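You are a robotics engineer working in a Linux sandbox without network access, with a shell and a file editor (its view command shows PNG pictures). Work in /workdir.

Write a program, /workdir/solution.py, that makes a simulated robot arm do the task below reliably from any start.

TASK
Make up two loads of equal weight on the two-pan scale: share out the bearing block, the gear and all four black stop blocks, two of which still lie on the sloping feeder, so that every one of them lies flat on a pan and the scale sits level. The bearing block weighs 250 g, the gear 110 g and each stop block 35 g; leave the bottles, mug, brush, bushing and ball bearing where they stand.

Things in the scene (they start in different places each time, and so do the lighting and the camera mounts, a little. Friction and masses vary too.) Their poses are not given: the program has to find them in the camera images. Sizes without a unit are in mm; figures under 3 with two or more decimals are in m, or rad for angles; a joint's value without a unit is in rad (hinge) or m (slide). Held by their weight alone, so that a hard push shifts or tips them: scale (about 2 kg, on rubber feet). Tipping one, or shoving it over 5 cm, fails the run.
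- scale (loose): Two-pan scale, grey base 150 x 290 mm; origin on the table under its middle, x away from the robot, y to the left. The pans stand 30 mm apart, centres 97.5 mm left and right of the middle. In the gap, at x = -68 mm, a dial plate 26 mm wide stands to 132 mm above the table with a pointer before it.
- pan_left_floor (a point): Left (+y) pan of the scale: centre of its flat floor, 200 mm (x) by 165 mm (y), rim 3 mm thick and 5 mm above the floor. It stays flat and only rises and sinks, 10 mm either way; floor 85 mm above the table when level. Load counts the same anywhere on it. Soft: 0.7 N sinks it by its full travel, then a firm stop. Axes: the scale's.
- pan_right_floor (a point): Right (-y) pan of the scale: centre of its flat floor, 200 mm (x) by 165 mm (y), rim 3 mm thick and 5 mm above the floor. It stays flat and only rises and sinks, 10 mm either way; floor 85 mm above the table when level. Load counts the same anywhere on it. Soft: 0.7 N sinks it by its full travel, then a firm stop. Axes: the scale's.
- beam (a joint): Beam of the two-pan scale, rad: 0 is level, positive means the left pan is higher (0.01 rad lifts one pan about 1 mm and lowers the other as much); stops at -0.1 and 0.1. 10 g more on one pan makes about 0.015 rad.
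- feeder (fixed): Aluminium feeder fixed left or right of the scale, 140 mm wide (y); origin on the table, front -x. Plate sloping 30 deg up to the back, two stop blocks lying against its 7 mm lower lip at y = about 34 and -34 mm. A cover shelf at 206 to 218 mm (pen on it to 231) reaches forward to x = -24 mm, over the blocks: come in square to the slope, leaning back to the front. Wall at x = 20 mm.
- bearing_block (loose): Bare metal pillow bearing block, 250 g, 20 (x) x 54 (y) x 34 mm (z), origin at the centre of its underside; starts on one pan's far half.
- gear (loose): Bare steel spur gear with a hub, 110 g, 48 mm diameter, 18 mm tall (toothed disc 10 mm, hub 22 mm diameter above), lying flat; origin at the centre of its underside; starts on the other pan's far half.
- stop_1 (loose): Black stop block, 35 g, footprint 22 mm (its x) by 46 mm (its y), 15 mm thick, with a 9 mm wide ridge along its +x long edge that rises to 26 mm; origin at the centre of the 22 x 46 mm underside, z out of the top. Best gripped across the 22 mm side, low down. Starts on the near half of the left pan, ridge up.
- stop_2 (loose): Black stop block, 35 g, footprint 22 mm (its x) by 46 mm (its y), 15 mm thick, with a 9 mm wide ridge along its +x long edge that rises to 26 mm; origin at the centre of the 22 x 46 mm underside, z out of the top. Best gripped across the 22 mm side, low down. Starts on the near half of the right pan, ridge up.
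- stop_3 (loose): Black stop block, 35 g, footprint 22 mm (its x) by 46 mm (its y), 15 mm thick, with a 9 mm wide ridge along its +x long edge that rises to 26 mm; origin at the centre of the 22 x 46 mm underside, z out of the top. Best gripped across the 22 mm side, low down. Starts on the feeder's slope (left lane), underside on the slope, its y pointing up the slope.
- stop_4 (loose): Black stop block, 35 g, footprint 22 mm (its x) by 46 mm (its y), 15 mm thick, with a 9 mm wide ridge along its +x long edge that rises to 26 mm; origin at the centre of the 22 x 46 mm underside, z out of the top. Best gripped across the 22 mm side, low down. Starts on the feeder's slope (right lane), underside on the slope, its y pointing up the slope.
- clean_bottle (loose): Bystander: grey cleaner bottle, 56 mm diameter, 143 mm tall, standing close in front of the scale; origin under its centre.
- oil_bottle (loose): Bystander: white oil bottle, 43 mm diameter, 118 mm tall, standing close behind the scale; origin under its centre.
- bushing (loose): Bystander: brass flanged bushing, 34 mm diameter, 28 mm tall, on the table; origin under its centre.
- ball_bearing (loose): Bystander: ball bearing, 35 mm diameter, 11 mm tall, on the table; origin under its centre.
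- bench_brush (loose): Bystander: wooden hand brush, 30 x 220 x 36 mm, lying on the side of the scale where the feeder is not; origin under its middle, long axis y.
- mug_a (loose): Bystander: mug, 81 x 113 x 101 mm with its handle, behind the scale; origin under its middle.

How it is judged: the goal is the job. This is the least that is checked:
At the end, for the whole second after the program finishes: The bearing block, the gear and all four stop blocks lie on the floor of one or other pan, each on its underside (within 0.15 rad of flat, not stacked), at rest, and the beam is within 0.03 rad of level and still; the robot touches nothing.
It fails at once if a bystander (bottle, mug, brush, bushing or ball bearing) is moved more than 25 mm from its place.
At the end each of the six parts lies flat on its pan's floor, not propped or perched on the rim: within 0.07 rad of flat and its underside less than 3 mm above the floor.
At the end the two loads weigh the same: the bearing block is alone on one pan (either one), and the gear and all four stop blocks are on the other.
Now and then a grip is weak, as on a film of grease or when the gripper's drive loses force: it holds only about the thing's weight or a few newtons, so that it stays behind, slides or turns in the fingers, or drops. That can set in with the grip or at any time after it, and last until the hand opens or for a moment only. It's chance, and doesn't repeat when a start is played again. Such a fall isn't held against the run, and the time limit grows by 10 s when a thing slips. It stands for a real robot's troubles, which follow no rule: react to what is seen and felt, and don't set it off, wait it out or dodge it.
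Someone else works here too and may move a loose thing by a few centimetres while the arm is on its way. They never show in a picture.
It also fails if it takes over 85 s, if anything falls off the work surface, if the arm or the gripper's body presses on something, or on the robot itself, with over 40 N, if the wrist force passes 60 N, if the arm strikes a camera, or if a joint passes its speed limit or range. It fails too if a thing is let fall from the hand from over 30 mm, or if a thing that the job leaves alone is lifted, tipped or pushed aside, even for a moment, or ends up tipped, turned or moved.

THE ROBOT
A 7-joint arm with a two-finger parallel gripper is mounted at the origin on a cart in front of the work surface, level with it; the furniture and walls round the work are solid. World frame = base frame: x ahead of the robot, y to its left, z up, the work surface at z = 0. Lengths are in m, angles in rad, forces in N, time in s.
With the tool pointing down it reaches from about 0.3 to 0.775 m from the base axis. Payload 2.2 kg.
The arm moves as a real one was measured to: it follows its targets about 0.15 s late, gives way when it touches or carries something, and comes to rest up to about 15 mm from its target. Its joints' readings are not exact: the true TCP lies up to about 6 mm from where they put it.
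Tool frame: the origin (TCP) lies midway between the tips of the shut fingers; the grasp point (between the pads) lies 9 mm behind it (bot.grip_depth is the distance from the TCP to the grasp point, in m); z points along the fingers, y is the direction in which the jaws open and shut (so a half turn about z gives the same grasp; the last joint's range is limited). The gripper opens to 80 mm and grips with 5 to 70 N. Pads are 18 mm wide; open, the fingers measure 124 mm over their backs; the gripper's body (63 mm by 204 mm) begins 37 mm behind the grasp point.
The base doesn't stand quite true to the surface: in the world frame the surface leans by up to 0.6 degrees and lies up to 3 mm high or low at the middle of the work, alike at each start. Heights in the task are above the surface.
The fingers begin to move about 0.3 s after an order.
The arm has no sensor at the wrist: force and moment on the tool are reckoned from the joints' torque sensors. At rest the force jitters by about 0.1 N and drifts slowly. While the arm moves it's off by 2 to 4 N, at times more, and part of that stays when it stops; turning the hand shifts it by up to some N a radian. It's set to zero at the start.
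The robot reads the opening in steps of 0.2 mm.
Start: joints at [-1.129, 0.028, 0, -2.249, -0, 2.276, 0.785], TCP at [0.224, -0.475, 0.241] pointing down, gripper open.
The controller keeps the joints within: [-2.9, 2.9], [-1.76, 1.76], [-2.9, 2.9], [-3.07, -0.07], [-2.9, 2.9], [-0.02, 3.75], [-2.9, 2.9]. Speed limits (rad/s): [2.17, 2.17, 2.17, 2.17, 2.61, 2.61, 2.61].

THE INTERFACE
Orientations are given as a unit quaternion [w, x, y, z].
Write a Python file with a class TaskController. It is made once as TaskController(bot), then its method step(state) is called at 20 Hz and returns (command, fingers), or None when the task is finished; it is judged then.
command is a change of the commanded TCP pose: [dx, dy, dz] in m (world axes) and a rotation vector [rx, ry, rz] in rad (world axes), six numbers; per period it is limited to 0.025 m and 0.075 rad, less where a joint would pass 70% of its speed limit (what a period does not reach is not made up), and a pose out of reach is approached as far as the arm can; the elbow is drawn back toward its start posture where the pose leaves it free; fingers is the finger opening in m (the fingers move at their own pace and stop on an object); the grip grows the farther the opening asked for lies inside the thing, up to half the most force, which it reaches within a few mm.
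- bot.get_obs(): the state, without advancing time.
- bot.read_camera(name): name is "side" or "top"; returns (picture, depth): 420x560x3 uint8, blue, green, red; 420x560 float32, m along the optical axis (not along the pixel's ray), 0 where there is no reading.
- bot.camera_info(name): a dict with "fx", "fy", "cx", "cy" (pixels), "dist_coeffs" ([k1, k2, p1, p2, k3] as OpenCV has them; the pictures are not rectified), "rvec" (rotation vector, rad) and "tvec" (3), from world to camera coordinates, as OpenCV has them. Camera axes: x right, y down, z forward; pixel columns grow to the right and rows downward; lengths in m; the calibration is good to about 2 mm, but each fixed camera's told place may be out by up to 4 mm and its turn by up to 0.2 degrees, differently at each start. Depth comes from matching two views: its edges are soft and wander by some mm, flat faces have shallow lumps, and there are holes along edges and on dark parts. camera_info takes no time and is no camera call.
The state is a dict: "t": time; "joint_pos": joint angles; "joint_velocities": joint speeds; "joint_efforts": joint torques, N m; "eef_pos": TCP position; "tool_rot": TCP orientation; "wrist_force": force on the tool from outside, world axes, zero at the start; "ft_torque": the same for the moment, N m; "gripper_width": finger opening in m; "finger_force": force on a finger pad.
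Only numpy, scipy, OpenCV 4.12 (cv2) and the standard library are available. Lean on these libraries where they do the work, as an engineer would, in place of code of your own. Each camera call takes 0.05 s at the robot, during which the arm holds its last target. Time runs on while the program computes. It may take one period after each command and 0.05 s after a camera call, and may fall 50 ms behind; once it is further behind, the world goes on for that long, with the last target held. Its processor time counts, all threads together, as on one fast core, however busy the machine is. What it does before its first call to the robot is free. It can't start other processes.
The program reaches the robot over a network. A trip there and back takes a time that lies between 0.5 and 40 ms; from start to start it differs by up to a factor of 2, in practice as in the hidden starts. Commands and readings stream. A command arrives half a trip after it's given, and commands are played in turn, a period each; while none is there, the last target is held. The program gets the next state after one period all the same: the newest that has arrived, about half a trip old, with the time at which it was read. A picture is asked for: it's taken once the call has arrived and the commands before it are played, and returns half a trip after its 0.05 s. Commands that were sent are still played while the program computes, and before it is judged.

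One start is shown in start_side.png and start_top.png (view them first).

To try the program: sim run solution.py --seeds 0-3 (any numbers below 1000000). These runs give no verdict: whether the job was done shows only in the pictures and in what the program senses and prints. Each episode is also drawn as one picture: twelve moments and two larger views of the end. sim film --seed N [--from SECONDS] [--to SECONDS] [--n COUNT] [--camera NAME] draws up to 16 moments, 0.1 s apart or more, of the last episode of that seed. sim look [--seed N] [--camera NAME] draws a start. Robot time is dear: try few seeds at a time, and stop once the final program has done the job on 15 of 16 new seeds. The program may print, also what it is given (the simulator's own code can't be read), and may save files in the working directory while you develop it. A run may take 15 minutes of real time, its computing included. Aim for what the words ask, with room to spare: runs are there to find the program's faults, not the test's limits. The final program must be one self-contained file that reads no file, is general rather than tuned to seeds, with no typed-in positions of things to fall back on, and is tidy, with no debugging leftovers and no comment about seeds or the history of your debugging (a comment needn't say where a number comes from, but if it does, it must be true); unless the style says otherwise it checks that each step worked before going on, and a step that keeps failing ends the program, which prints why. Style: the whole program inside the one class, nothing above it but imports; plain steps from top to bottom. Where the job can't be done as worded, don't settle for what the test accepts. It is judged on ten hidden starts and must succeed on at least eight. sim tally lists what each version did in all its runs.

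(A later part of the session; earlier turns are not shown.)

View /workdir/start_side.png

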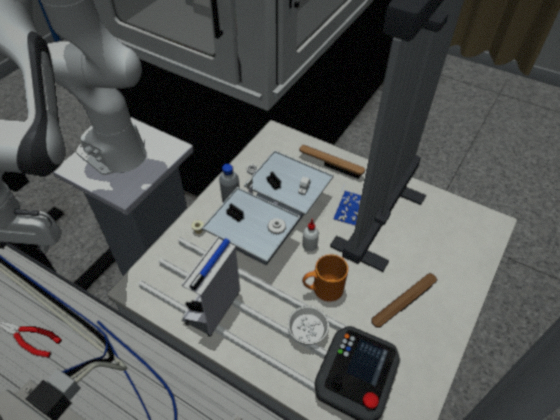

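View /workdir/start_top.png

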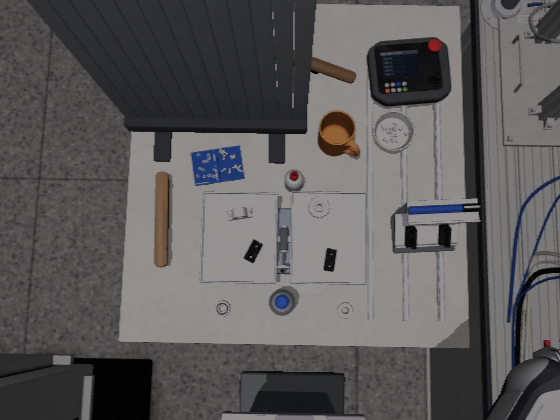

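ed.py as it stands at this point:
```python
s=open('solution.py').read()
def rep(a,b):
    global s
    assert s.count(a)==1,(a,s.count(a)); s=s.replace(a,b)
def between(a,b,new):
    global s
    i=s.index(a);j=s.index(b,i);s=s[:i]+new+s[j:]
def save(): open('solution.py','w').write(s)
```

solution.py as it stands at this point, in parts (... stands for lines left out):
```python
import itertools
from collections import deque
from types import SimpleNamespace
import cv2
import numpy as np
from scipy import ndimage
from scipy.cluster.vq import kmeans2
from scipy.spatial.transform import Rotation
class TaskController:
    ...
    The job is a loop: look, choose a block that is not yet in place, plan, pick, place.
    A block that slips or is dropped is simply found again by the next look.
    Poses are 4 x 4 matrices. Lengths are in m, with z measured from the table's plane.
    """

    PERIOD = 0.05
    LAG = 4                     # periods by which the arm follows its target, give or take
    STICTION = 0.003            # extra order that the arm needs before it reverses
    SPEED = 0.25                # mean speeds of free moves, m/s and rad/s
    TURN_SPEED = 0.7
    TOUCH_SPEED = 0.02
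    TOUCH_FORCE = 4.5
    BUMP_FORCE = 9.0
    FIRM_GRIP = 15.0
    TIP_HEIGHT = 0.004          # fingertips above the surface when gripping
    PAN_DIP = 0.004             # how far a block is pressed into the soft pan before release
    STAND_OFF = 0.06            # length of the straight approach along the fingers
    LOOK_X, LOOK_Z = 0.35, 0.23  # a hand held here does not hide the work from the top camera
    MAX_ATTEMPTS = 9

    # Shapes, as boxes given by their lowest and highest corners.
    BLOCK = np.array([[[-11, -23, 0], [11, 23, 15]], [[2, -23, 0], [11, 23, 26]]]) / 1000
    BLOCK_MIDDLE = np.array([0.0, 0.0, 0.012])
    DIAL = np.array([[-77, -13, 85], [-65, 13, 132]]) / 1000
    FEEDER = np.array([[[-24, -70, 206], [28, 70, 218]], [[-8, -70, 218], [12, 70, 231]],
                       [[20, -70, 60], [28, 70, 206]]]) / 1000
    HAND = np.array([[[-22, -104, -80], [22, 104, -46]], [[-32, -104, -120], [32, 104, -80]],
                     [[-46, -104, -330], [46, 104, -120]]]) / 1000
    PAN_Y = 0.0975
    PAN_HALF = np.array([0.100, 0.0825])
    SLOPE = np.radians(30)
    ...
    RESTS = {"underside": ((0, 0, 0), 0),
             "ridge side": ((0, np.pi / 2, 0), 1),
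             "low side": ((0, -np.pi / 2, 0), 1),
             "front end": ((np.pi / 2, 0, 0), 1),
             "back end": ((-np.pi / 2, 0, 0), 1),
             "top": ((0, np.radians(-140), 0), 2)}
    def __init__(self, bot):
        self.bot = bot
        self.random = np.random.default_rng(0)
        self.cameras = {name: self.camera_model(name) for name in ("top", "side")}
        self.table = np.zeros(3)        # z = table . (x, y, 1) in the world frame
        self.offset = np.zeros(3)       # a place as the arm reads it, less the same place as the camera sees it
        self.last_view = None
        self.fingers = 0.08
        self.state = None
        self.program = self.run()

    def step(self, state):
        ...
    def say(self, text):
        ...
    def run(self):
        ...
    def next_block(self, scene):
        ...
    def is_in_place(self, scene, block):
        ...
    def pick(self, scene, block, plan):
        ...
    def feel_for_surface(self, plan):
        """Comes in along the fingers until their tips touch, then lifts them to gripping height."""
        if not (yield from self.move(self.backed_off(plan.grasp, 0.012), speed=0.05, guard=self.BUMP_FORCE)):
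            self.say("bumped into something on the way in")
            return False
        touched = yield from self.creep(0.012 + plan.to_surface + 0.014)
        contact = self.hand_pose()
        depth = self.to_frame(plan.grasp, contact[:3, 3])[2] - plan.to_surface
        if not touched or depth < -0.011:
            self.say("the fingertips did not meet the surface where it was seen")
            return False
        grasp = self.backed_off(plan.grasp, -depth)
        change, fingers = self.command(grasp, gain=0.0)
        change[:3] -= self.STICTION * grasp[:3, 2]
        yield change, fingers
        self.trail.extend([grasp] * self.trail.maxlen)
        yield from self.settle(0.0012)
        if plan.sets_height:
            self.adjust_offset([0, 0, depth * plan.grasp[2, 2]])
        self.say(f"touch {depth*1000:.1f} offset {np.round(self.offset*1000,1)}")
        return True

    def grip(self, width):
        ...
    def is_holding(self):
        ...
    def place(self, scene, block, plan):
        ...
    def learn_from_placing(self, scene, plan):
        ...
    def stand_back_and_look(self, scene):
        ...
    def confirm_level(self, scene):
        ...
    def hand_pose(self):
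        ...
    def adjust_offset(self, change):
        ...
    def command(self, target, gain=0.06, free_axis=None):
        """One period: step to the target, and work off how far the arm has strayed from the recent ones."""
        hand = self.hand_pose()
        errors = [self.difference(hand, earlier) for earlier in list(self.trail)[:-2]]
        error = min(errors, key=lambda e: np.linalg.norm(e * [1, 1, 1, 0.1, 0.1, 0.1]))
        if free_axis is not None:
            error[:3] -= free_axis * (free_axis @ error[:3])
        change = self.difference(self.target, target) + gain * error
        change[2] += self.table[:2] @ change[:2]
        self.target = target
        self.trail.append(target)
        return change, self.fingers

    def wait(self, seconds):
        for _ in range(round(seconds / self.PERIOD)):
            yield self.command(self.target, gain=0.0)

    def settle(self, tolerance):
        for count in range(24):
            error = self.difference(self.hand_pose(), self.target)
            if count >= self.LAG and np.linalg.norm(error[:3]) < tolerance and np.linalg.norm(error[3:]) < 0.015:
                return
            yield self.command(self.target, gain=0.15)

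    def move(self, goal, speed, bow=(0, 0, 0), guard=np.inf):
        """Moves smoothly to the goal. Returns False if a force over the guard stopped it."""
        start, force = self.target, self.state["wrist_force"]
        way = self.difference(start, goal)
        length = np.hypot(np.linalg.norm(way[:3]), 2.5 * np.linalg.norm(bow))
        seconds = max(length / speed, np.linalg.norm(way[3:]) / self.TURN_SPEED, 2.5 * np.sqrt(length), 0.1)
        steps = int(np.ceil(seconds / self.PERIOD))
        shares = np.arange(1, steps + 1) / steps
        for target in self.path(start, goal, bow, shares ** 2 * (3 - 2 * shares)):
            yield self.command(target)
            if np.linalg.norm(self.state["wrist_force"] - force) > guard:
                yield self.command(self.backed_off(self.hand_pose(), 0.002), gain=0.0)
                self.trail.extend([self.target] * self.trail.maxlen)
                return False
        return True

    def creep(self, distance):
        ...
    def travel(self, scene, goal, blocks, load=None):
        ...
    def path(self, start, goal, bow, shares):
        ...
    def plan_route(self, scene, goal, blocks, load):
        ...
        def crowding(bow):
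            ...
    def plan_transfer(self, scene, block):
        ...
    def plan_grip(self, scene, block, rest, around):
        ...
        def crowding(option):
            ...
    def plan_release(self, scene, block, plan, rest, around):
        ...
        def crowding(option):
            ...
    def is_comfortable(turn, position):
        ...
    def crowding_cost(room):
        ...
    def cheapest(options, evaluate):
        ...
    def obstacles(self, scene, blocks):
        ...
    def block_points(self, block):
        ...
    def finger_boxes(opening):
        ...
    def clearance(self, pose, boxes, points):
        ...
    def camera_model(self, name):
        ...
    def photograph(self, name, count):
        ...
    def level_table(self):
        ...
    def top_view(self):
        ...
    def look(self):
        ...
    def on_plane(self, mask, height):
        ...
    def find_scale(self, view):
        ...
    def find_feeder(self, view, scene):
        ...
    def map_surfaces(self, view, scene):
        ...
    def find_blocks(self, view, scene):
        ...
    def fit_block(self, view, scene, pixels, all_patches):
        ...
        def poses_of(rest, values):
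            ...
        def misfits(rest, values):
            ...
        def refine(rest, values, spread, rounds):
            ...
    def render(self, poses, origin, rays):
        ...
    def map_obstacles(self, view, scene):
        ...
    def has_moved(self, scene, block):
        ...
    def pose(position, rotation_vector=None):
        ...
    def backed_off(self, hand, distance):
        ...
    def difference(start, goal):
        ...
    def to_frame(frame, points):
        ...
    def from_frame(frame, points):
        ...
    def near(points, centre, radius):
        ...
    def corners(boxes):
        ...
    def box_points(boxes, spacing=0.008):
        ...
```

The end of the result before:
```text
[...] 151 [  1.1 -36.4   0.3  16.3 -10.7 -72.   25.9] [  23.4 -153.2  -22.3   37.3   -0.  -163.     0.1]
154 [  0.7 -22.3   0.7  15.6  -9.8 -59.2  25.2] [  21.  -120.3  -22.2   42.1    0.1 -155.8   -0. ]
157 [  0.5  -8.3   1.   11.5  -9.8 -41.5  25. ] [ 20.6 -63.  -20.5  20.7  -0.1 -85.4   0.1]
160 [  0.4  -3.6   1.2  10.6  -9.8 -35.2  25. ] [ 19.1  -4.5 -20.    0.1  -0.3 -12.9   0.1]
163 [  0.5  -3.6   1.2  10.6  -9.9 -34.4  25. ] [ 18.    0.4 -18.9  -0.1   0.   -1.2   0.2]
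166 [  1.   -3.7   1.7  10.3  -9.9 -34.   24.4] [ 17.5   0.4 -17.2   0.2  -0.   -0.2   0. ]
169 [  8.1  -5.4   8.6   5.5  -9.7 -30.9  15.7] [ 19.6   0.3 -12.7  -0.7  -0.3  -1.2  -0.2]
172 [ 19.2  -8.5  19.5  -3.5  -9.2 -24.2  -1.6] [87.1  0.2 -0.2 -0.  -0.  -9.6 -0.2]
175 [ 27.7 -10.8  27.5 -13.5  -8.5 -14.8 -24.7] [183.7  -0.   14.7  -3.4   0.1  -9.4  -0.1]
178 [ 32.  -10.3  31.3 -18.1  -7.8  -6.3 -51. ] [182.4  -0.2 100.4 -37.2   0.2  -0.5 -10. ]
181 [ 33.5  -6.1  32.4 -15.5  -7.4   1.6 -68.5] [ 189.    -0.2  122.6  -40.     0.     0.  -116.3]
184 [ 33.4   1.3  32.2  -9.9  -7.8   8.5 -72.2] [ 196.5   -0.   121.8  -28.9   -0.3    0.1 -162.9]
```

```bash
cd /workdir; python3 - <<'E'
from ed import *
rep("    STICTION = 0.003            # extra order that the arm needs before it reverses\n","")
rep("    # Shapes, as boxes",'''    # The arm: each link's modified Denavit-Hartenberg (a, d, twist), and by how much friction
    # keeps each joint short of its target, rad.
    LINKS = ((0, 0.333, 0), (0, 0, -np.pi / 2), (0, 0.316, np.pi / 2), (0.0825, 0, np.pi / 2),
             (-0.0825, 0.384, -np.pi / 2), (0, 0, np.pi / 2), (0.088, 0, np.pi / 2))
    DEAD_BAND = np.array([0.003, 0.004, 0.003, 0.008, 0.015, 0.025, 0.025])

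    # Shapes, as boxes''')
rep("        self.last_view = None\n","        self.heading = np.zeros(7)      # the way each joint was last sent, -1 to 1\n        self.last_view = None\n")
rep('''        change, fingers = self.command(grasp, gain=0.0)
        change[:3] -= self.STICTION * grasp[:3, 2]
        yield change, fingers
''','''        yield self.command(grasp, gain=0.0)
''')
rep('''        change[2] += self.table[:2] @ change[:2]
''','''        change[2] += self.table[:2] @ change[:2]

        # A joint that reverses is also sent across its dead band.
        jacobian = self.jacobian()
        heading = np.clip(self.heading + np.linalg.pinv(jacobian) @ change / 0.0012, -1, 1)
        change += jacobian @ (self.DEAD_BAND * (heading - self.heading))
        self.heading = heading
''')
rep('''    def wait(self, seconds):''','''    def jacobian(self):
        frame, columns = np.eye(4), []
        for (a, d, twist), angle in zip(self.LINKS, self.state["joint_pos"]):
            frame = frame @ self.pose([a, 0, 0], (twist, 0, 0)) @ self.pose([0, 0, d], (0, 0, angle))
            columns.append([*np.cross(frame[:3, 2], self.state["eef_pos"] - frame[:3, 3]), *frame[:3, 2]])
        return np.transpose(columns)

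    def wait(self, seconds):''')
rep("yield self.command(self.target, gain=0.15)","yield self.command(self.target, gain=0.1)")
save()
E
cat > ctl_tail.py <<'E'

_B=TaskController
class TaskController(_B):
    def step(s,st):
        r=super().step(st)
        if r is not None and s.show and len(s.L)%2==0: print('%.2f'%st['t'],np.round(s.target[:3,3]*1e3),np.round((s.hand_pose()-s.target)[:3,3]*1e3,1),np.round(np.degrees(s.difference(s.target,s.hand_pose())[3:]),1),np.round(st['wrist_force'],1))
        s.L.append(0);return r
    show=False;L=[]
    def run(s):
        s.target=s.hand_pose();s.trail=deque([s.target]*8,maxlen=8);D=s.pose([0,0,0],(np.pi,0,0))
        for p,r in (([.5,-.06,.24],(0,0,0)),([.45,.13,.24],(0,-.5,0))):
            H=s.pose(p,r)@D
            s.show=False
            yield from s.move(H,.25)
            s.show=True;print('settle');yield from s.settle(.002)
            print('down');yield from s.move(s.backed_off(H,-.045),.05)
            print('creep');yield from s.creep(.012)
            print('back');g=s.backed_off(s.hand_pose(),.004);yield s.command(g,gain=0);s.trail.extend([g]*8);yield from s.settle(.0012)
            print('wait');yield from s.wait(.5)
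            print('up');yield from s.move(H,.06)
E
cat solution.py ctl_tail.py > ctl.py; sim run ctl.py --seeds 4
```

```text
seed 4: ran (14.52 s, 0.05 s of it while the program computed)
  peaks (forces smoothed over 0.04 s; joint_speed as a share of its limit): {'wrist_N': 1.51, 'joint_speed': 0.39}
  printed:
    settle
    2.04 [500. -60. 240.] [-9.3 -2.5 -0.1] [ 0.2 -0.7 -0.2] [ 3.7  0.6 -0.2]
    2.14 [500. -60. 240.] [-2.7  3.2 -1.3] [ 0.5 -0.4  0.7] [ 2.4  1.  -0.1]
    2.24 [500. -60. 240.] [ 0.3  3.6 -2.2] [ 0.6 -0.1  1. ] [2.5 2.1 0.1]
    2.34 [500. -60. 240.] [ 1.2  0.8 -2.4] [0.6 0.1 0.9] [2.1 0.9 1.1]
    2.44 [500. -60. 240.] [ 1.3 -1.9 -1.8] [0.5 0.1 0.7] [2.2 0.  1. ]
    2.54 [500. -60. 240.] [ 1.5 -2.9 -1.1] [0.5 0.2 0.7] [2.5 1.1 0.6]
    2.64 [500. -60. 240.] [ 0.9 -1.7 -1.3] [0.4 0.4 0.7] [2.3 1.2 0.9]
    down
    2.74 [500. -60. 240.] [ 1.1  0.2 -1. ] [0.3 0.4 0.7] [1.4 1.9 0.8]
    2.84 [500. -60. 237.] [1.5 1.5 2.2] [0.2 0.4 0.6] [2.6 1.4 0.6]
    2.94 [500. -60. 232.] [2.3 1.5 7.7] [0.1 0.2 0.5] [2.8 1.4 0.5]
    3.04 [500. -60. 225.] [ 2.   1.  13.7] [0.1 0.2 0.4] [1.9 0.1 1.4]
    3.14 [500. -60. 218.] [ 1.4  0.3 17.4] [0.1 0.4 0.3] [2.2 0.6 2.1]
    3.24 [500. -60. 210.] [ 0.8 -0.1 18.1] [0.1 0.5 0.2] [ 3.5  0.1 -0.2]
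    3.34 [500. -60. 203.] [ 0.4 -0.2 16.5] [0.1 0.5 0.1] [ 4.4 -0.3  1.8]
    3.44 [500. -60. 198.] [ 0.4 -0.  13.4] [0.1 0.5 0.1] [ 5.6 -0.7  0.4]
    3.54 [500. -60. 195.] [0.7 0.1 9.2] [0.1 0.4 0.1] [4.3 0.5 0.4]
    creep
    3.64 [500. -60. 194.] [0.9 0.3 4.9] [0.1 0.4 0.1] [ 5.5  1.5 -0.2]
    3.74 [500. -60. 192.] [1.2 0.2 3.2] [0.1 0.3 0.1] [3.5 0.7 0.2]
    3.84 [500. -60. 190.] [1.5 0.  3.5] [0.1 0.3 0. ] [3.  1.4 1. ]
    3.94 [500. -60. 188.] [ 1.4 -0.3  4.4] [0.1 0.2 0. ] [3.4 1.3 0.6]
    4.04 [500. -60. 186.] [ 1.  -0.5  5. ] [ 0.   0.1 -0. ] [3.2 1.1 0.3]
    4.14 [500. -60. 184.] [ 0.6 -0.6  5. ] [ 0.   0.1 -0. ] [3.7 0.5 1.2]
    4.24 [500. -60. 182.] [ 0.4 -0.7  4.8] [-0.   0.1 -0.1] [ 3.9 -0.5  0.8]
    4.34 [500. -60. 180.] [ 0.3 -0.7  4.8] [-0.   0.1 -0.1] [ 4.  -0.9  0.5]
    back
    4.44 [500. -61. 188.] [-0.  0. -5.] [ 0. -0. -0.] [ 3.7 -0.1  0.6]
    4.54 [500. -61. 188.] [-0.  -0.1 -6.3] [-0.  0. -0.] [ 2.6  0.2 -1.2]
    4.64 [500. -61. 188.] [ 2.4 -1.1 -2.6] [-0.1 -0.4 -0.1] [ 3.3 -0.1 -0.2]
    4.74 [500. -61. 188.] [ 3.6 -1.7  1.3] [-0.2 -0.6 -0.1] [3.9 0.6 0.9]
    4.84 [500. -61. 188.] [ 3.  -1.3  2.9] [-0.2 -0.5 -0.1] [ 3.4 -0.1  0.8]
    4.94 [500. -61. 188.] [ 1.3 -0.3  2.2] [-0.2 -0.1  0. ] [3.7 0.6 0.6]
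    5.04 [500. -61. 188.] [-1.5  0.7  0.3] [-0.2  0.5  0.1] [ 3.8  0.8 -0.2]
    5.14 [500. -61. 188.] [-3.8  1.1 -1.8] [-0.2  0.8  0.1] [ 2.4  1.6 -1.7]
    5.24 [500. -61. 188.] [-2.6  0.5 -1.2] [-0.2  0.4  0.1] [ 2.9  0.7 -0.7]
    wait
    5.34 [500. -61. 188.] [ 0.2 -0.8  0.4] [-0.3 -0.2 -0. ] [ 3.   0.1 -0.3]
    5.44 [500. -61. 188.] [ 2.9 -2.   2.6] [-0.4 -0.6 -0.1] [3.1 1.7 0.2]
    5.54 [500. -61. 188.] [ 4.6 -2.5  4.1] [-0.4 -0.9 -0.1] [3.6 0.3 0.4]
    5.64 [500. -61. 188.] [ 4.9 -2.4  4.3] [-0.4 -0.9 -0.1] [ 3.3  1.  -0.2]
    5.74 [500. -61. 188.] [ 4.9 -2.2  4.3] [-0.4 -0.9 -0.1] [ 3.4  0.8 -0. ]
    up
    5.84 [500. -61. 188.] [ 4.9 -2.2  3.8] [-0.4 -0.9 -0.1] [ 3.3  1.  -0.2]
    5.94 [500. -61. 192.] [ 4.9 -2.3  0.4] [-0.4 -0.9 -0.1] [3.  1.1 0.1]
    6.04 [500. -61. 198.] [ 4.3 -2.3 -5.9] [-0.4 -0.7 -0.1] [ 3.8  1.4 -0.6]
    6.14 [500. -60. 205.] [  3.   -1.8 -13.9] [-0.3 -0.3 -0.1] [ 3.9  0.  -1.6]
    6.24 [500. -60. 214.] [  2.5  -1.3 -19.6] [-0.3 -0.2 -0.1] [ 4.1  0.4 -0.2]
    6.34 [500. -60. 222.] [  2.7  -1.2 -21. ] [-0.3 -0.2 -0.1] [ 3.3 -1.8  0.2]
    6.44 [500. -60. 230.] [  2.6  -1.4 -18.9] [-0.3 -0.2 -0.1] [ 2.6 -0.1  0.1]
    6.54 [500. -60. 236.] [  2.1  -1.5 -14.9] [-0.3 -0.2 -0.1] [ 2.9 -0.2  0.7]
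    6.64 [500. -60. 240.] [ 1.2 -1.2 -9.6] [-0.3 -0.2 -0.1] [ 3.2 -1.6  0.5]
    settle
    7.94 [450. 130. 240.] [-3.4 -0.7  0.5] [-0.1  0.7  0.6] [2.2 2.1 0.1]
    8.04 [450. 130. 240.] [-5.   1.5  0.8] [-0.4 -0.7  0.2] [ 3.1  2.3 -0.8]
    8.14 [450. 130. 240.] [-3.9  0.   1.6] [-0.5 -1.3 -0.1] [ 3.2  1.  -1.1]
    8.24 [450. 130. 240.] [-2.7 -2.2  2.2] [-0.6 -1.4 -0.2] [ 4.   2.3 -0.5]
    8.34 [450. 130. 240.] [-2.6 -4.6  1.5] [-0.7 -1.2 -0.5] [2.8 2.  0.1]
    8.44 [450. 130. 240.] [-2.5 -6.2  0.8] [-0.7 -1.1 -0.6] [ 3.2  2.2 -0.2]
    8.54 [450. 130. 240.] [-2.7 -6.3  0.1] [-0.6 -0.9 -0.7] [ 3.6  1.7 -0.6]
    8.64 [450. 130. 240.] [-2.8 -5.  -0.1] [-0.4 -0.7 -0.6] [ 3.7 -0.2 -0.3]
    8.74 [450. 130. 240.] [-2.4 -3.4  0. ] [-0.3 -0.5 -0.5] [ 3.1 -0.3 -1.1]
    8.84 [450. 130. 240.] [-1.8 -2.1  0.1] [-0.1 -0.4 -0.4] [ 2.8 -1.7 -0.6]
    down
    8.94 [450. 130. 240.] [-1.4 -1.3  0.4] [-0.  -0.2 -0.3] [ 2.6 -1.5 -0. ]
    9.04 [452. 130. 237.] [-2.3 -0.7  2.8] [ 0.  -0.1 -0.2] [ 2.6 -1.4  0. ]
    9.14 [454. 130. 233.] [-3.4  0.4  8.5] [-0.1 -0.3  0.2] [ 2.9 -0.6  0.1]
    9.24 [457. 130. 227.] [-3.8  2.7 17.3] [-0.1 -0.7  0.3] [3.2 0.2 1.9]
    9.34 [461. 130. 220.] [-6.1  4.  22.4] [-0.2 -0.8  0.3] [ 2.  -0.5  1.6]
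    9.44 [464. 130. 214.] [-8.5  3.5 23.2] [-0.4 -0.8  0.3] [2.4 0.  2.3]
    9.54 [468. 130. 208.] [-9.3  2.3 21.7] [-0.5 -0.7  0.2] [ 2.  -0.2  0.9]
    9.64 [470. 130. 203.] [-8.5  1.4 18.8] [-0.6 -0.6  0.1] [ 5.  -0.6  0.8]
    9.74 [471. 130. 201.] [-6.4  1.  14.6] [-0.6 -0.5  0.1] [ 3.1 -1.3 -0.7]
    creep
    9.84 [472. 130. 200.] [-3.7  0.7 10.4] [-0.6 -0.4 -0. ] [ 3.9 -0.1  0.2]
    9.94 [473. 130. 198.] [-1.8  0.3  8.3] [-0.4 -0.4 -0.1] [3.  0.4 0.4]
    10.04 [474. 130. 196.] [-0.8  0.2  8. ] [-0.2 -0.3 -0.1] [ 2.4  0.5 -0.4]
    10.14 [475. 130. 194.] [-0.8  0.6  8.3] [-0.2 -0.4 -0.1] [2.5 0.5 0.4]
    10.24 [476. 130. 193.] [-1.4  1.   8.6] [-0.3 -0.4 -0.1] [2.2 0.9 0.1]
    10.34 [477. 130. 191.] [-2.   1.   8.8] [-0.3 -0.5 -0.1] [1.6 0.  1. ]
    10.44 [478. 130. 189.] [-2.4  0.9  8.9] [-0.2 -0.5 -0. ] [ 1.1 -0.4  1.1]
    10.54 [479. 130. 187.] [-3.   1.6  8.7] [-0.1 -0.5 -0. ] [1.4 0.6 1.4]
    back
    10.64 [474. 132. 198.] [ 1.7 -1.1 -5.3] [ 0.   0.2 -0.1] [2.2 1.1 0.8]
    10.74 [474. 132. 198.] [ 1.2 -5.7 -9.6] [-0.1  0.8 -0.5] [ 1.2 -0.  -1.2]
    10.84 [474. 132. 198.] [ 1.6 -5.7 -9.9] [ 0.2  0.9 -0.8] [ 1.5 -0.6  0.3]
    10.94 [474. 132. 198.] [ 1.5 -2.  -9.1] [ 0.5  0.9 -0.6] [ 2.1  1.7 -0.5]
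    11.04 [474. 132. 198.] [ 1.6  0.9 -7.9] [ 0.6  0.9 -0.5] [2.7 0.8 0.1]
    11.14 [474. 132. 198.] [ 2.2  1.9 -6. ] [ 0.6  0.7 -0.4] [2.3 0.4 0.4]
    11.24 [474. 132. 198.] [ 2.9  1.9 -4. ] [ 0.5  0.5 -0.2] [1.5 0.8 0.5]
    11.34 [474. 132. 198.] [ 3.5  1.8 -2.2] [ 0.4  0.3 -0.1] [1.8 0.8 1. ]
    11.44 [474. 132. 198.] [ 3.7  1.6 -1. ] [ 0.3  0.1 -0.1] [1.7 1.6 0.9]
    11.54 [474. 132. 198.] [ 3.2  1.3 -0.5] [ 0.3  0.1 -0. ] [1.9 1.5 0.4]
    11.64 [474. 132. 198.] [ 2.4  1.1 -0.3] [ 0.2  0.  -0. ] [ 2.7  1.4 -0.2]
    11.74 [474. 132. 198.] [ 1.6  0.8 -0.2] [ 0.2  0.  -0. ] [3.2 1.3 0.2]
    wait
    11.84 [474. 132. 198.] [ 1.   0.5 -0. ] [ 0.1  0.  -0. ] [3.5 1.2 0.2]
    11.94 [474. 132. 198.] [0.5 0.4 0.1] [ 0.1  0.  -0. ] [3.8 1.  0.2]
    12.04 [474. 132. 198.] [0.3 0.3 0.3] [ 0.1 -0.  -0. ] [ 3.6  1.1 -0.1]
    12.14 [474. 132. 198.] [0.2 0.3 0.3] [ 0.1 -0.  -0. ] [ 3.8  1.1 -0. ]
    12.24 [474. 132. 198.] [0.2 0.3 0.5] [ 0.2 -0.  -0.1] [ 3.9  1.7 -0.2]
    up
    12.34 [474. 132. 199.] [0.5 0.3 0.2] [ 0.2 -0.  -0.1] [4.  1.6 0.2]
    12.44 [472. 131. 202.] [ 2.1  0.5 -2.8] [ 0.2 -0.  -0.1] [3.8 1.7 0.1]
    12.54 [469. 131. 207.] [ 5.   0.6 -8.1] [ 0.3 -0.1 -0.1] [ 4.1  1.6 -0.1]
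    12.64 [465. 131. 214.] [  8.3   0.  -14.4] [ 0.2 -0.1 -0. ] [3.5 2.1 0.4]
    12.74 [461. 131. 221.] [ 11.4  -1.8 -20.2] [-0.1  0.2 -0.2] [ 3.3  0.9 -0. ]
    12.84 [457. 130. 228.] [ 12.4  -5.1 -24.8] [-1.   0.8 -0.5] [ 3.7 -0.2 -0.6]
    12.94 [453. 130. 234.] [ 12.1  -6.3 -25. ] [-1.6  0.9 -0.7] [ 2.  -0.2  0.4]
    13.04 [451. 130. 238.] [ 10.5  -5.8 -21. ] [-1.9  0.8 -0.8] [ 2.6  0.2 -0.4]
    13.14 [450. 130. 240.] [  7.   -5.4 -14.5] [-2.   0.5 -0.8] [2.3 1.6 1.1]
seed 4 drawn, picture: /workdir/pics/film_25_4.png
1 run
```

```bash
cd /workdir; python3 - <<'E'
from ed import *
between("        change = self.difference(self.target, target) + gain * error","        self.heading = heading\n",'''        advance = self.difference(self.target, target)
        advance[2] += self.table[:2] @ advance[:2]

        # A joint that reverses is also sent across its dead band. The elbow's return turns joints too.
        jacobian = self.jacobian()
        elbow = -self.ELBOW_RETURN * self.state["joint_pos"] * np.eye(7)[2]
        turns = elbow + np.linalg.pinv(jacobian) @ (advance + 0.2 * gain * error - jacobian @ elbow)
        heading = np.clip(self.heading + turns / 0.0012, -1, 1)
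        change = advance + gain * error + jacobian @ (self.DEAD_BAND * (heading - self.heading))
''')
rep("\n    # Shapes, as boxes","    ELBOW_RETURN = 0.04         # share of the third joint's angle that the controller draws back per period\n\n    # Shapes, as boxes")
rep('''        yield self.command(grasp, gain=0.0)
        self.trail.extend([grasp] * self.trail.maxlen)
''','''        yield from self.move(grasp, speed=0.05)
''')
rep("def move(self, goal, speed, bow=(0, 0, 0), guard=np.inf):","def move(self, goal, speed, bow=(0, 0, 0), guard=np.inf):")
save()
s=open('ctl_tail.py').read()
s=s.replace("g=s.backed_off(s.hand_pose(),.004);yield s.command(g,gain=0);s.trail.extend([g]*8)","g=s.backed_off(s.target,.004-s.to_frame(s.target,s.hand_pose()[:3,3])[2]);yield from s.move(g,.05)")
open('ctl_tail.py','w').write(s)
E
cat solution.py ctl_tail.py > ctl.py; sim run ctl.py --seeds 4
```

```text
seed 4: ran (14.77 s, 0.05 s of it while the program computed)
  peaks (forces smoothed over 0.04 s; joint_speed as a share of its limit): {'wrist_N': 1.55, 'joint_speed': 0.39}
  printed:
    settle
    2.04 [500. -60. 240.] [-9.9 -3.4 -0.6] [ 0.4 -0.7 -0.7] [ 3.8  0.7 -0.2]
    2.14 [500. -60. 240.] [-3.5  0.7 -1.5] [ 0.6 -0.4  0.1] [ 2.4  0.8 -0. ]
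    2.24 [500. -60. 240.] [-0.4  0.8 -2.3] [ 0.6 -0.1  0.4] [2.5 1.9 0.2]
    2.34 [500. -60. 240.] [ 0.6 -0.8 -2.5] [0.6 0.1 0.5] [1.9 0.9 0.9]
    2.44 [500. -60. 240.] [ 0.8 -1.7 -2.1] [0.6 0.2 0.5] [1.8 0.5 1. ]
    2.54 [500. -60. 240.] [ 1.  -1.4 -1.6] [0.5 0.2 0.6] [1.8 1.5 0.5]
    2.64 [500. -60. 240.] [ 1.1 -0.8 -1.5] [0.4 0.2 0.8] [1.7 1.5 0.9]
    2.74 [500. -60. 240.] [ 1.1 -0.4 -1.5] [0.4 0.2 0.8] [1.2 1.8 0.8]
    down
    2.84 [500. -60. 240.] [ 1.1 -0.3 -1. ] [0.3 0.2 0.7] [1.9 1.6 0.8]
    2.94 [500. -60. 237.] [ 1.1 -0.3  1.9] [0.2 0.3 0.6] [1.9 1.7 0.7]
    3.04 [500. -60. 232.] [ 1.1 -0.4  7.1] [0.2 0.3 0.4] [1.3 0.9 0.9]
    3.14 [500. -60. 225.] [ 1.  -0.7 13.4] [0.1 0.3 0.3] [1.5 1.  1.8]
    3.24 [500. -60. 218.] [ 0.9 -0.8 18. ] [0.1 0.4 0.2] [2.8 0.6 0.7]
    3.34 [500. -60. 210.] [ 0.6 -0.7 18.9] [0.1 0.4 0.1] [ 4.2 -0.1  2.3]
    3.44 [500. -60. 203.] [ 0.3 -0.6 17.2] [0.1 0.4 0.1] [ 5.5 -0.6  0.6]
    3.54 [500. -60. 198.] [ 0.3 -0.6 13.9] [0.1 0.5 0.1] [4.1 0.5 0.5]
    3.64 [500. -60. 195.] [ 0.5 -0.5  9.5] [0.1 0.4 0. ] [ 5.4  1.6 -0.2]
    creep
    3.74 [500. -60. 194.] [ 0.8 -0.5  5.2] [0.1 0.4 0. ] [3.1 0.6 0.4]
    3.84 [500. -60. 192.] [ 1.2 -0.5  3.6] [0.1 0.3 0. ] [2.6 1.4 1.1]
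    3.94 [500. -60. 190.] [ 1.5 -0.4  3.9] [0.1 0.2 0. ] [3.2 1.2 0.4]
    4.04 [500. -60. 188.] [ 1.4 -0.4  4.9] [0.  0.2 0. ] [3.1 1.1 0.3]
    4.14 [500. -60. 186.] [ 1.  -0.3  5.4] [ 0.   0.1 -0. ] [3.5 0.6 1.1]
    4.24 [500. -60. 184.] [ 0.6 -0.2  5.4] [-0.   0.1 -0. ] [ 3.8 -0.4  0.8]
    4.34 [500. -60. 182.] [ 0.4 -0.2  5.3] [-0.   0.1 -0. ] [ 3.9 -0.9  0.4]
    4.44 [500. -60. 180.] [ 0.4 -0.2  5.2] [-0.   0.1 -0. ] [ 3.7 -0.1  0.5]
    back
    4.54 [500. -60. 183.] [ 0.4 -0.2  0.3] [-0.   0.1 -0. ] [ 3.6  0.2 -0.1]
    4.64 [500. -60. 187.] [-0.2 -0.1 -6.2] [ 0.   0.2 -0. ] [ 3.4 -0.   0.2]
    4.74 [500. -60. 188.] [-0.1  0.3 -7. ] [-0.   0.2  0. ] [ 3.3  0.7 -0. ]
    4.84 [500. -60. 188.] [ 2.6  0.6 -3.3] [-0.1 -0.3  0.1] [3.3 0.3 0.5]
    4.94 [500. -60. 188.] [4.  0.4 0.3] [-0.2 -0.7  0.1] [3.6 1.  0.2]
    5.04 [500. -60. 188.] [3.5 0.2 1.3] [-0.3 -0.6  0.1] [ 3.6  1.  -0.4]
    5.14 [500. -60. 188.] [ 2.5 -0.   1. ] [-0.2 -0.3  0.1] [ 3.3  1.6 -1.1]
    5.24 [500. -60. 188.] [ 1.6 -0.3  0.6] [-0.2 -0.1  0.1] [ 3.7  1.  -0.6]
    wait
    5.34 [500. -60. 188.] [ 0.8 -0.4  0.3] [-0.2  0.1  0. ] [3.8 0.5 0. ]
    5.44 [500. -60. 188.] [ 0.3 -0.4  0. ] [-0.2  0.2  0. ] [3.7 1.4 0.2]
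    5.54 [500. -60. 188.] [-0.1 -0.4 -0.3] [-0.2  0.3  0. ] [3.9 0.9 0.3]
    5.64 [500. -60. 188.] [-0.1 -0.5 -0.3] [-0.3  0.3  0. ] [4.  1.3 0.2]
    5.74 [500. -60. 188.] [-0.2 -0.5 -0.4] [-0.3  0.3  0. ] [3.9 1.1 0.2]
    up
    5.84 [500. -60. 189.] [-0.1 -0.5 -0.8] [-0.3  0.3  0. ] [4.  1.3 0.2]
    5.94 [500. -60. 192.] [-0.2 -0.5 -4.2] [-0.3  0.3  0. ] [3.7 1.3 0.3]
    6.04 [500. -60. 198.] [ -0.1  -0.6 -10.1] [-0.3  0.3  0. ] [ 3.8  1.4 -0.3]
    6.14 [500. -60. 206.] [  0.4  -0.7 -16.1] [-0.4  0.1  0. ] [ 3.8  0.3 -1.2]
    6.24 [500. -60. 214.] [  1.2  -1.  -19.8] [-0.4 -0.2  0. ] [4.  0.5 0.6]
    6.34 [500. -60. 223.] [  1.8  -1.1 -20.6] [-0.4 -0.3 -0. ] [ 3.2 -1.8  0.4]
    6.44 [500. -60. 230.] [  1.8  -1.1 -18.9] [-0.4 -0.3 -0. ] [ 2.5 -0.2  0.1]
    6.54 [500. -60. 236.] [  1.5  -0.9 -15.2] [-0.4 -0.4 -0. ] [ 2.9 -0.1  0.8]
    6.64 [500. -60. 240.] [  0.8  -0.8 -10.1] [-0.4 -0.3 -0. ] [ 3.2 -1.5  0.5]
    settle
    7.94 [450. 130. 240.] [-3.8  1.3  0.4] [-0.2  0.6  0.8] [2.1 2.5 0.1]
    8.04 [450. 130. 240.] [-5.2  2.8  0.9] [-0.4 -0.7  0.3] [ 3.   2.5 -0.9]
    8.14 [450. 130. 240.] [-4.2  0.1  1.3] [-0.5 -1.2 -0.2] [ 3.6  1.2 -0.6]
    8.24 [450. 130. 240.] [-3.4 -2.8  1.2] [-0.7 -1.2 -0.5] [ 4.2  2.  -0.6]
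    8.34 [450. 130. 240.] [-3.2 -3.3  1.2] [-0.7 -1.2 -0.5] [3.4 2.4 0.1]
    8.44 [450. 130. 240.] [-3.5 -3.5  0.6] [-0.7 -1.1 -0.5] [ 3.5  2.8 -0.2]
    8.54 [450. 130. 240.] [-3.4 -4.3 -0.1] [-0.7 -1.  -0.6] [ 3.8  2.1 -0.6]
    8.64 [450. 130. 240.] [-2.7 -4.8 -0.2] [-0.6 -0.8 -0.7] [ 3.9  0.3 -0.4]
    8.74 [450. 130. 240.] [-1.9 -4.1 -0.1] [-0.4 -0.7 -0.7] [ 3.3  0.1 -1.2]
    8.84 [450. 130. 240.] [-1.3 -2.9 -0. ] [-0.2 -0.5 -0.6] [ 2.9 -1.3 -0.6]
    down
    8.94 [450. 130. 240.] [-1.  -1.7  0.3] [-0.1 -0.3 -0.6] [ 2.8 -1.2 -0. ]
    9.04 [452. 130. 237.] [-2.  -0.9  2.7] [ 0.1 -0.2 -0.5] [ 2.8 -1.1  0. ]
    9.14 [454. 130. 233.] [-3.1  0.   8.6] [ 0.1 -0.3 -0.3] [ 2.8 -0.2  0.1]
    9.24 [457. 130. 227.] [-3.1  1.5 17.7] [-0.  -0.8  0.1] [3.3 0.4 1.9]
    9.34 [461. 130. 220.] [-5.5  3.1 22.9] [-0.2 -0.8  0.4] [ 1.9 -0.5  1.5]
    9.44 [464. 130. 214.] [-8.   2.6 23.7] [-0.3 -0.7  0.5] [ 2.4 -0.   2.3]
    9.54 [468. 130. 208.] [-9.   1.5 22. ] [-0.4 -0.6  0.4] [ 2.  -0.2  0.9]
    9.64 [470. 130. 203.] [-8.2  0.9 18.9] [-0.5 -0.5  0.4] [ 5.1 -0.7  0.8]
    9.74 [471. 130. 201.] [-6.1  0.6 14.7] [-0.5 -0.4  0.3] [ 3.2 -1.3 -0.8]
    creep
    9.84 [472. 130. 200.] [-3.5  0.4 10.4] [-0.5 -0.3  0.2] [ 3.9 -0.1  0.1]
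    9.94 [473. 130. 198.] [-1.6  0.   8.4] [-0.3 -0.3  0.1] [3.  0.5 0.4]
    10.04 [474. 130. 196.] [-0.3 -1.1  8.3] [-0.2 -0.3 -0.1] [ 2.3  0.6 -0.5]
    10.14 [475. 130. 194.] [ 0.  -2.1  8.7] [-0.2 -0.3 -0.2] [2.5 0.6 0.4]
    10.24 [476. 130. 193.] [-0.7 -2.5  8.5] [-0.2 -0.3 -0.3] [2.4 1.1 0.2]
    10.34 [477. 130. 191.] [-2.8 -3.7  6.9] [-0.2 -0.1 -0.4] [ 1.8 -0.1  1.4]
    10.44 [478. 130. 189.] [-5.6 -5.2  3.8] [-0.4  0.4 -0.5] [ 1.1 -0.9  0.9]
    10.54 [479. 130. 187.] [-6.9 -4.1  2.8] [-0.4  0.7 -0.4] [1.5 0.3 1.1]
    back
    10.64 [477. 130. 190.] [-4.3 -2.6 -1.3] [-0.3  0.6 -0.2] [2.1 0.7 0.5]
    10.74 [475. 130. 194.] [-0.6 -2.9 -6.7] [-0.3  0.6 -0.1] [1.9 1.2 0.4]
    10.84 [475. 130. 195.] [-0.1 -2.  -8.1] [ 0.   0.7 -0. ] [ 0.9 -1.  -0. ]
    10.94 [475. 130. 195.] [ 1.4  2.9 -5.3] [0.6 0.6 0.3] [ 2.5  1.7 -0.5]
    11.04 [475. 130. 195.] [ 1.7  6.  -3.1] [0.7 0.4 0.5] [2.9 1.4 0.6]
    11.14 [475. 130. 195.] [ 2.4  4.2 -2.4] [0.6 0.3 0.3] [2.4 0.9 1.1]
    11.24 [475. 130. 195.] [ 3.1 -0.2 -2.8] [ 0.4  0.4 -0. ] [1.6 0.7 0.8]
    11.34 [475. 130. 195.] [ 3.3 -2.3 -2.9] [ 0.2  0.4 -0.1] [1.9 0.8 1. ]
    11.44 [475. 130. 195.] [ 3.  -2.1 -2.9] [ 0.2  0.4 -0. ] [1.7 1.4 1. ]
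    11.54 [475. 130. 195.] [ 2.5 -0.9 -3. ] [0.2 0.4 0.1] [2.  1.3 0.3]
    11.64 [475. 130. 195.] [ 2.2  0.1 -2.9] [0.2 0.4 0.1] [ 2.8  1.1 -0.3]
    11.74 [475. 130. 195.] [ 2.   0.5 -2.5] [0.2 0.3 0.1] [3.2 1.  0.1]
    11.84 [475. 130. 195.] [ 2.   0.6 -1.9] [0.1 0.2 0.1] [3.5 0.9 0. ]
    11.94 [475. 130. 195.] [ 2.1  0.5 -1.2] [0.1 0.2 0.1] [3.7 0.7 0.1]
    wait
    12.04 [475. 130. 195.] [ 2.1  0.5 -0.6] [0.  0.1 0.1] [ 3.6  0.8 -0.3]
    12.14 [475. 130. 195.] [ 2.   0.4 -0.2] [-0.  0.  0.] [ 3.8  0.9 -0.3]
    12.24 [475. 130. 195.] [ 1.8  0.4 -0. ] [-0.1  0.   0. ] [ 3.9  1.6 -0.5]
    12.34 [475. 130. 195.] [1.6 0.3 0. ] [-0.1  0.   0. ] [ 4.1  1.4 -0.1]
    12.44 [475. 130. 195.] [1.5 0.2 0. ] [-0.1 -0.   0. ] [ 3.9  1.5 -0.2]
    up
    12.54 [474. 130. 196.] [ 1.6  0.1 -0.4] [-0.1 -0.   0. ] [ 4.1  1.4 -0.3]
    12.64 [473. 130. 198.] [ 3.1  0.1 -3.3] [-0.1 -0.  -0. ] [ 3.9  1.7 -0.2]
    12.74 [470. 130. 204.] [ 5.1 -0.7 -9.1] [-0.2  0.1 -0.1] [4.1 1.1 0.2]
    12.84 [466. 130. 210.] [  5.8  -1.7 -16.5] [-0.3  0.3 -0.1] [ 3.6  0.1 -0.6]
    12.94 [462. 130. 218.] [  8.1  -1.7 -20.9] [-0.2  0.3 -0.1] [ 2.3 -0.1  0. ]
    13.04 [458. 130. 225.] [ 10.7  -1.1 -21.9] [-0.2  0.2 -0.1] [ 2.8  0.1 -0.7]
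    13.14 [455. 130. 232.] [ 11.7  -0.6 -20.6] [-0.4 -0.  -0.1] [2.5 1.5 0.7]
    13.24 [452. 130. 237.] [ 10.6  -0.3 -17.3] [-0.7 -0.2 -0.1] [2.9 0.7 1.1]
    13.34 [450. 130. 240.] [  7.8  -0.5 -12.3] [-0.9 -0.3 -0.2] [3.1 1.2 1.3]
seed 4 drawn, picture: /workdir/pics/film_26_4.png
1 run
```

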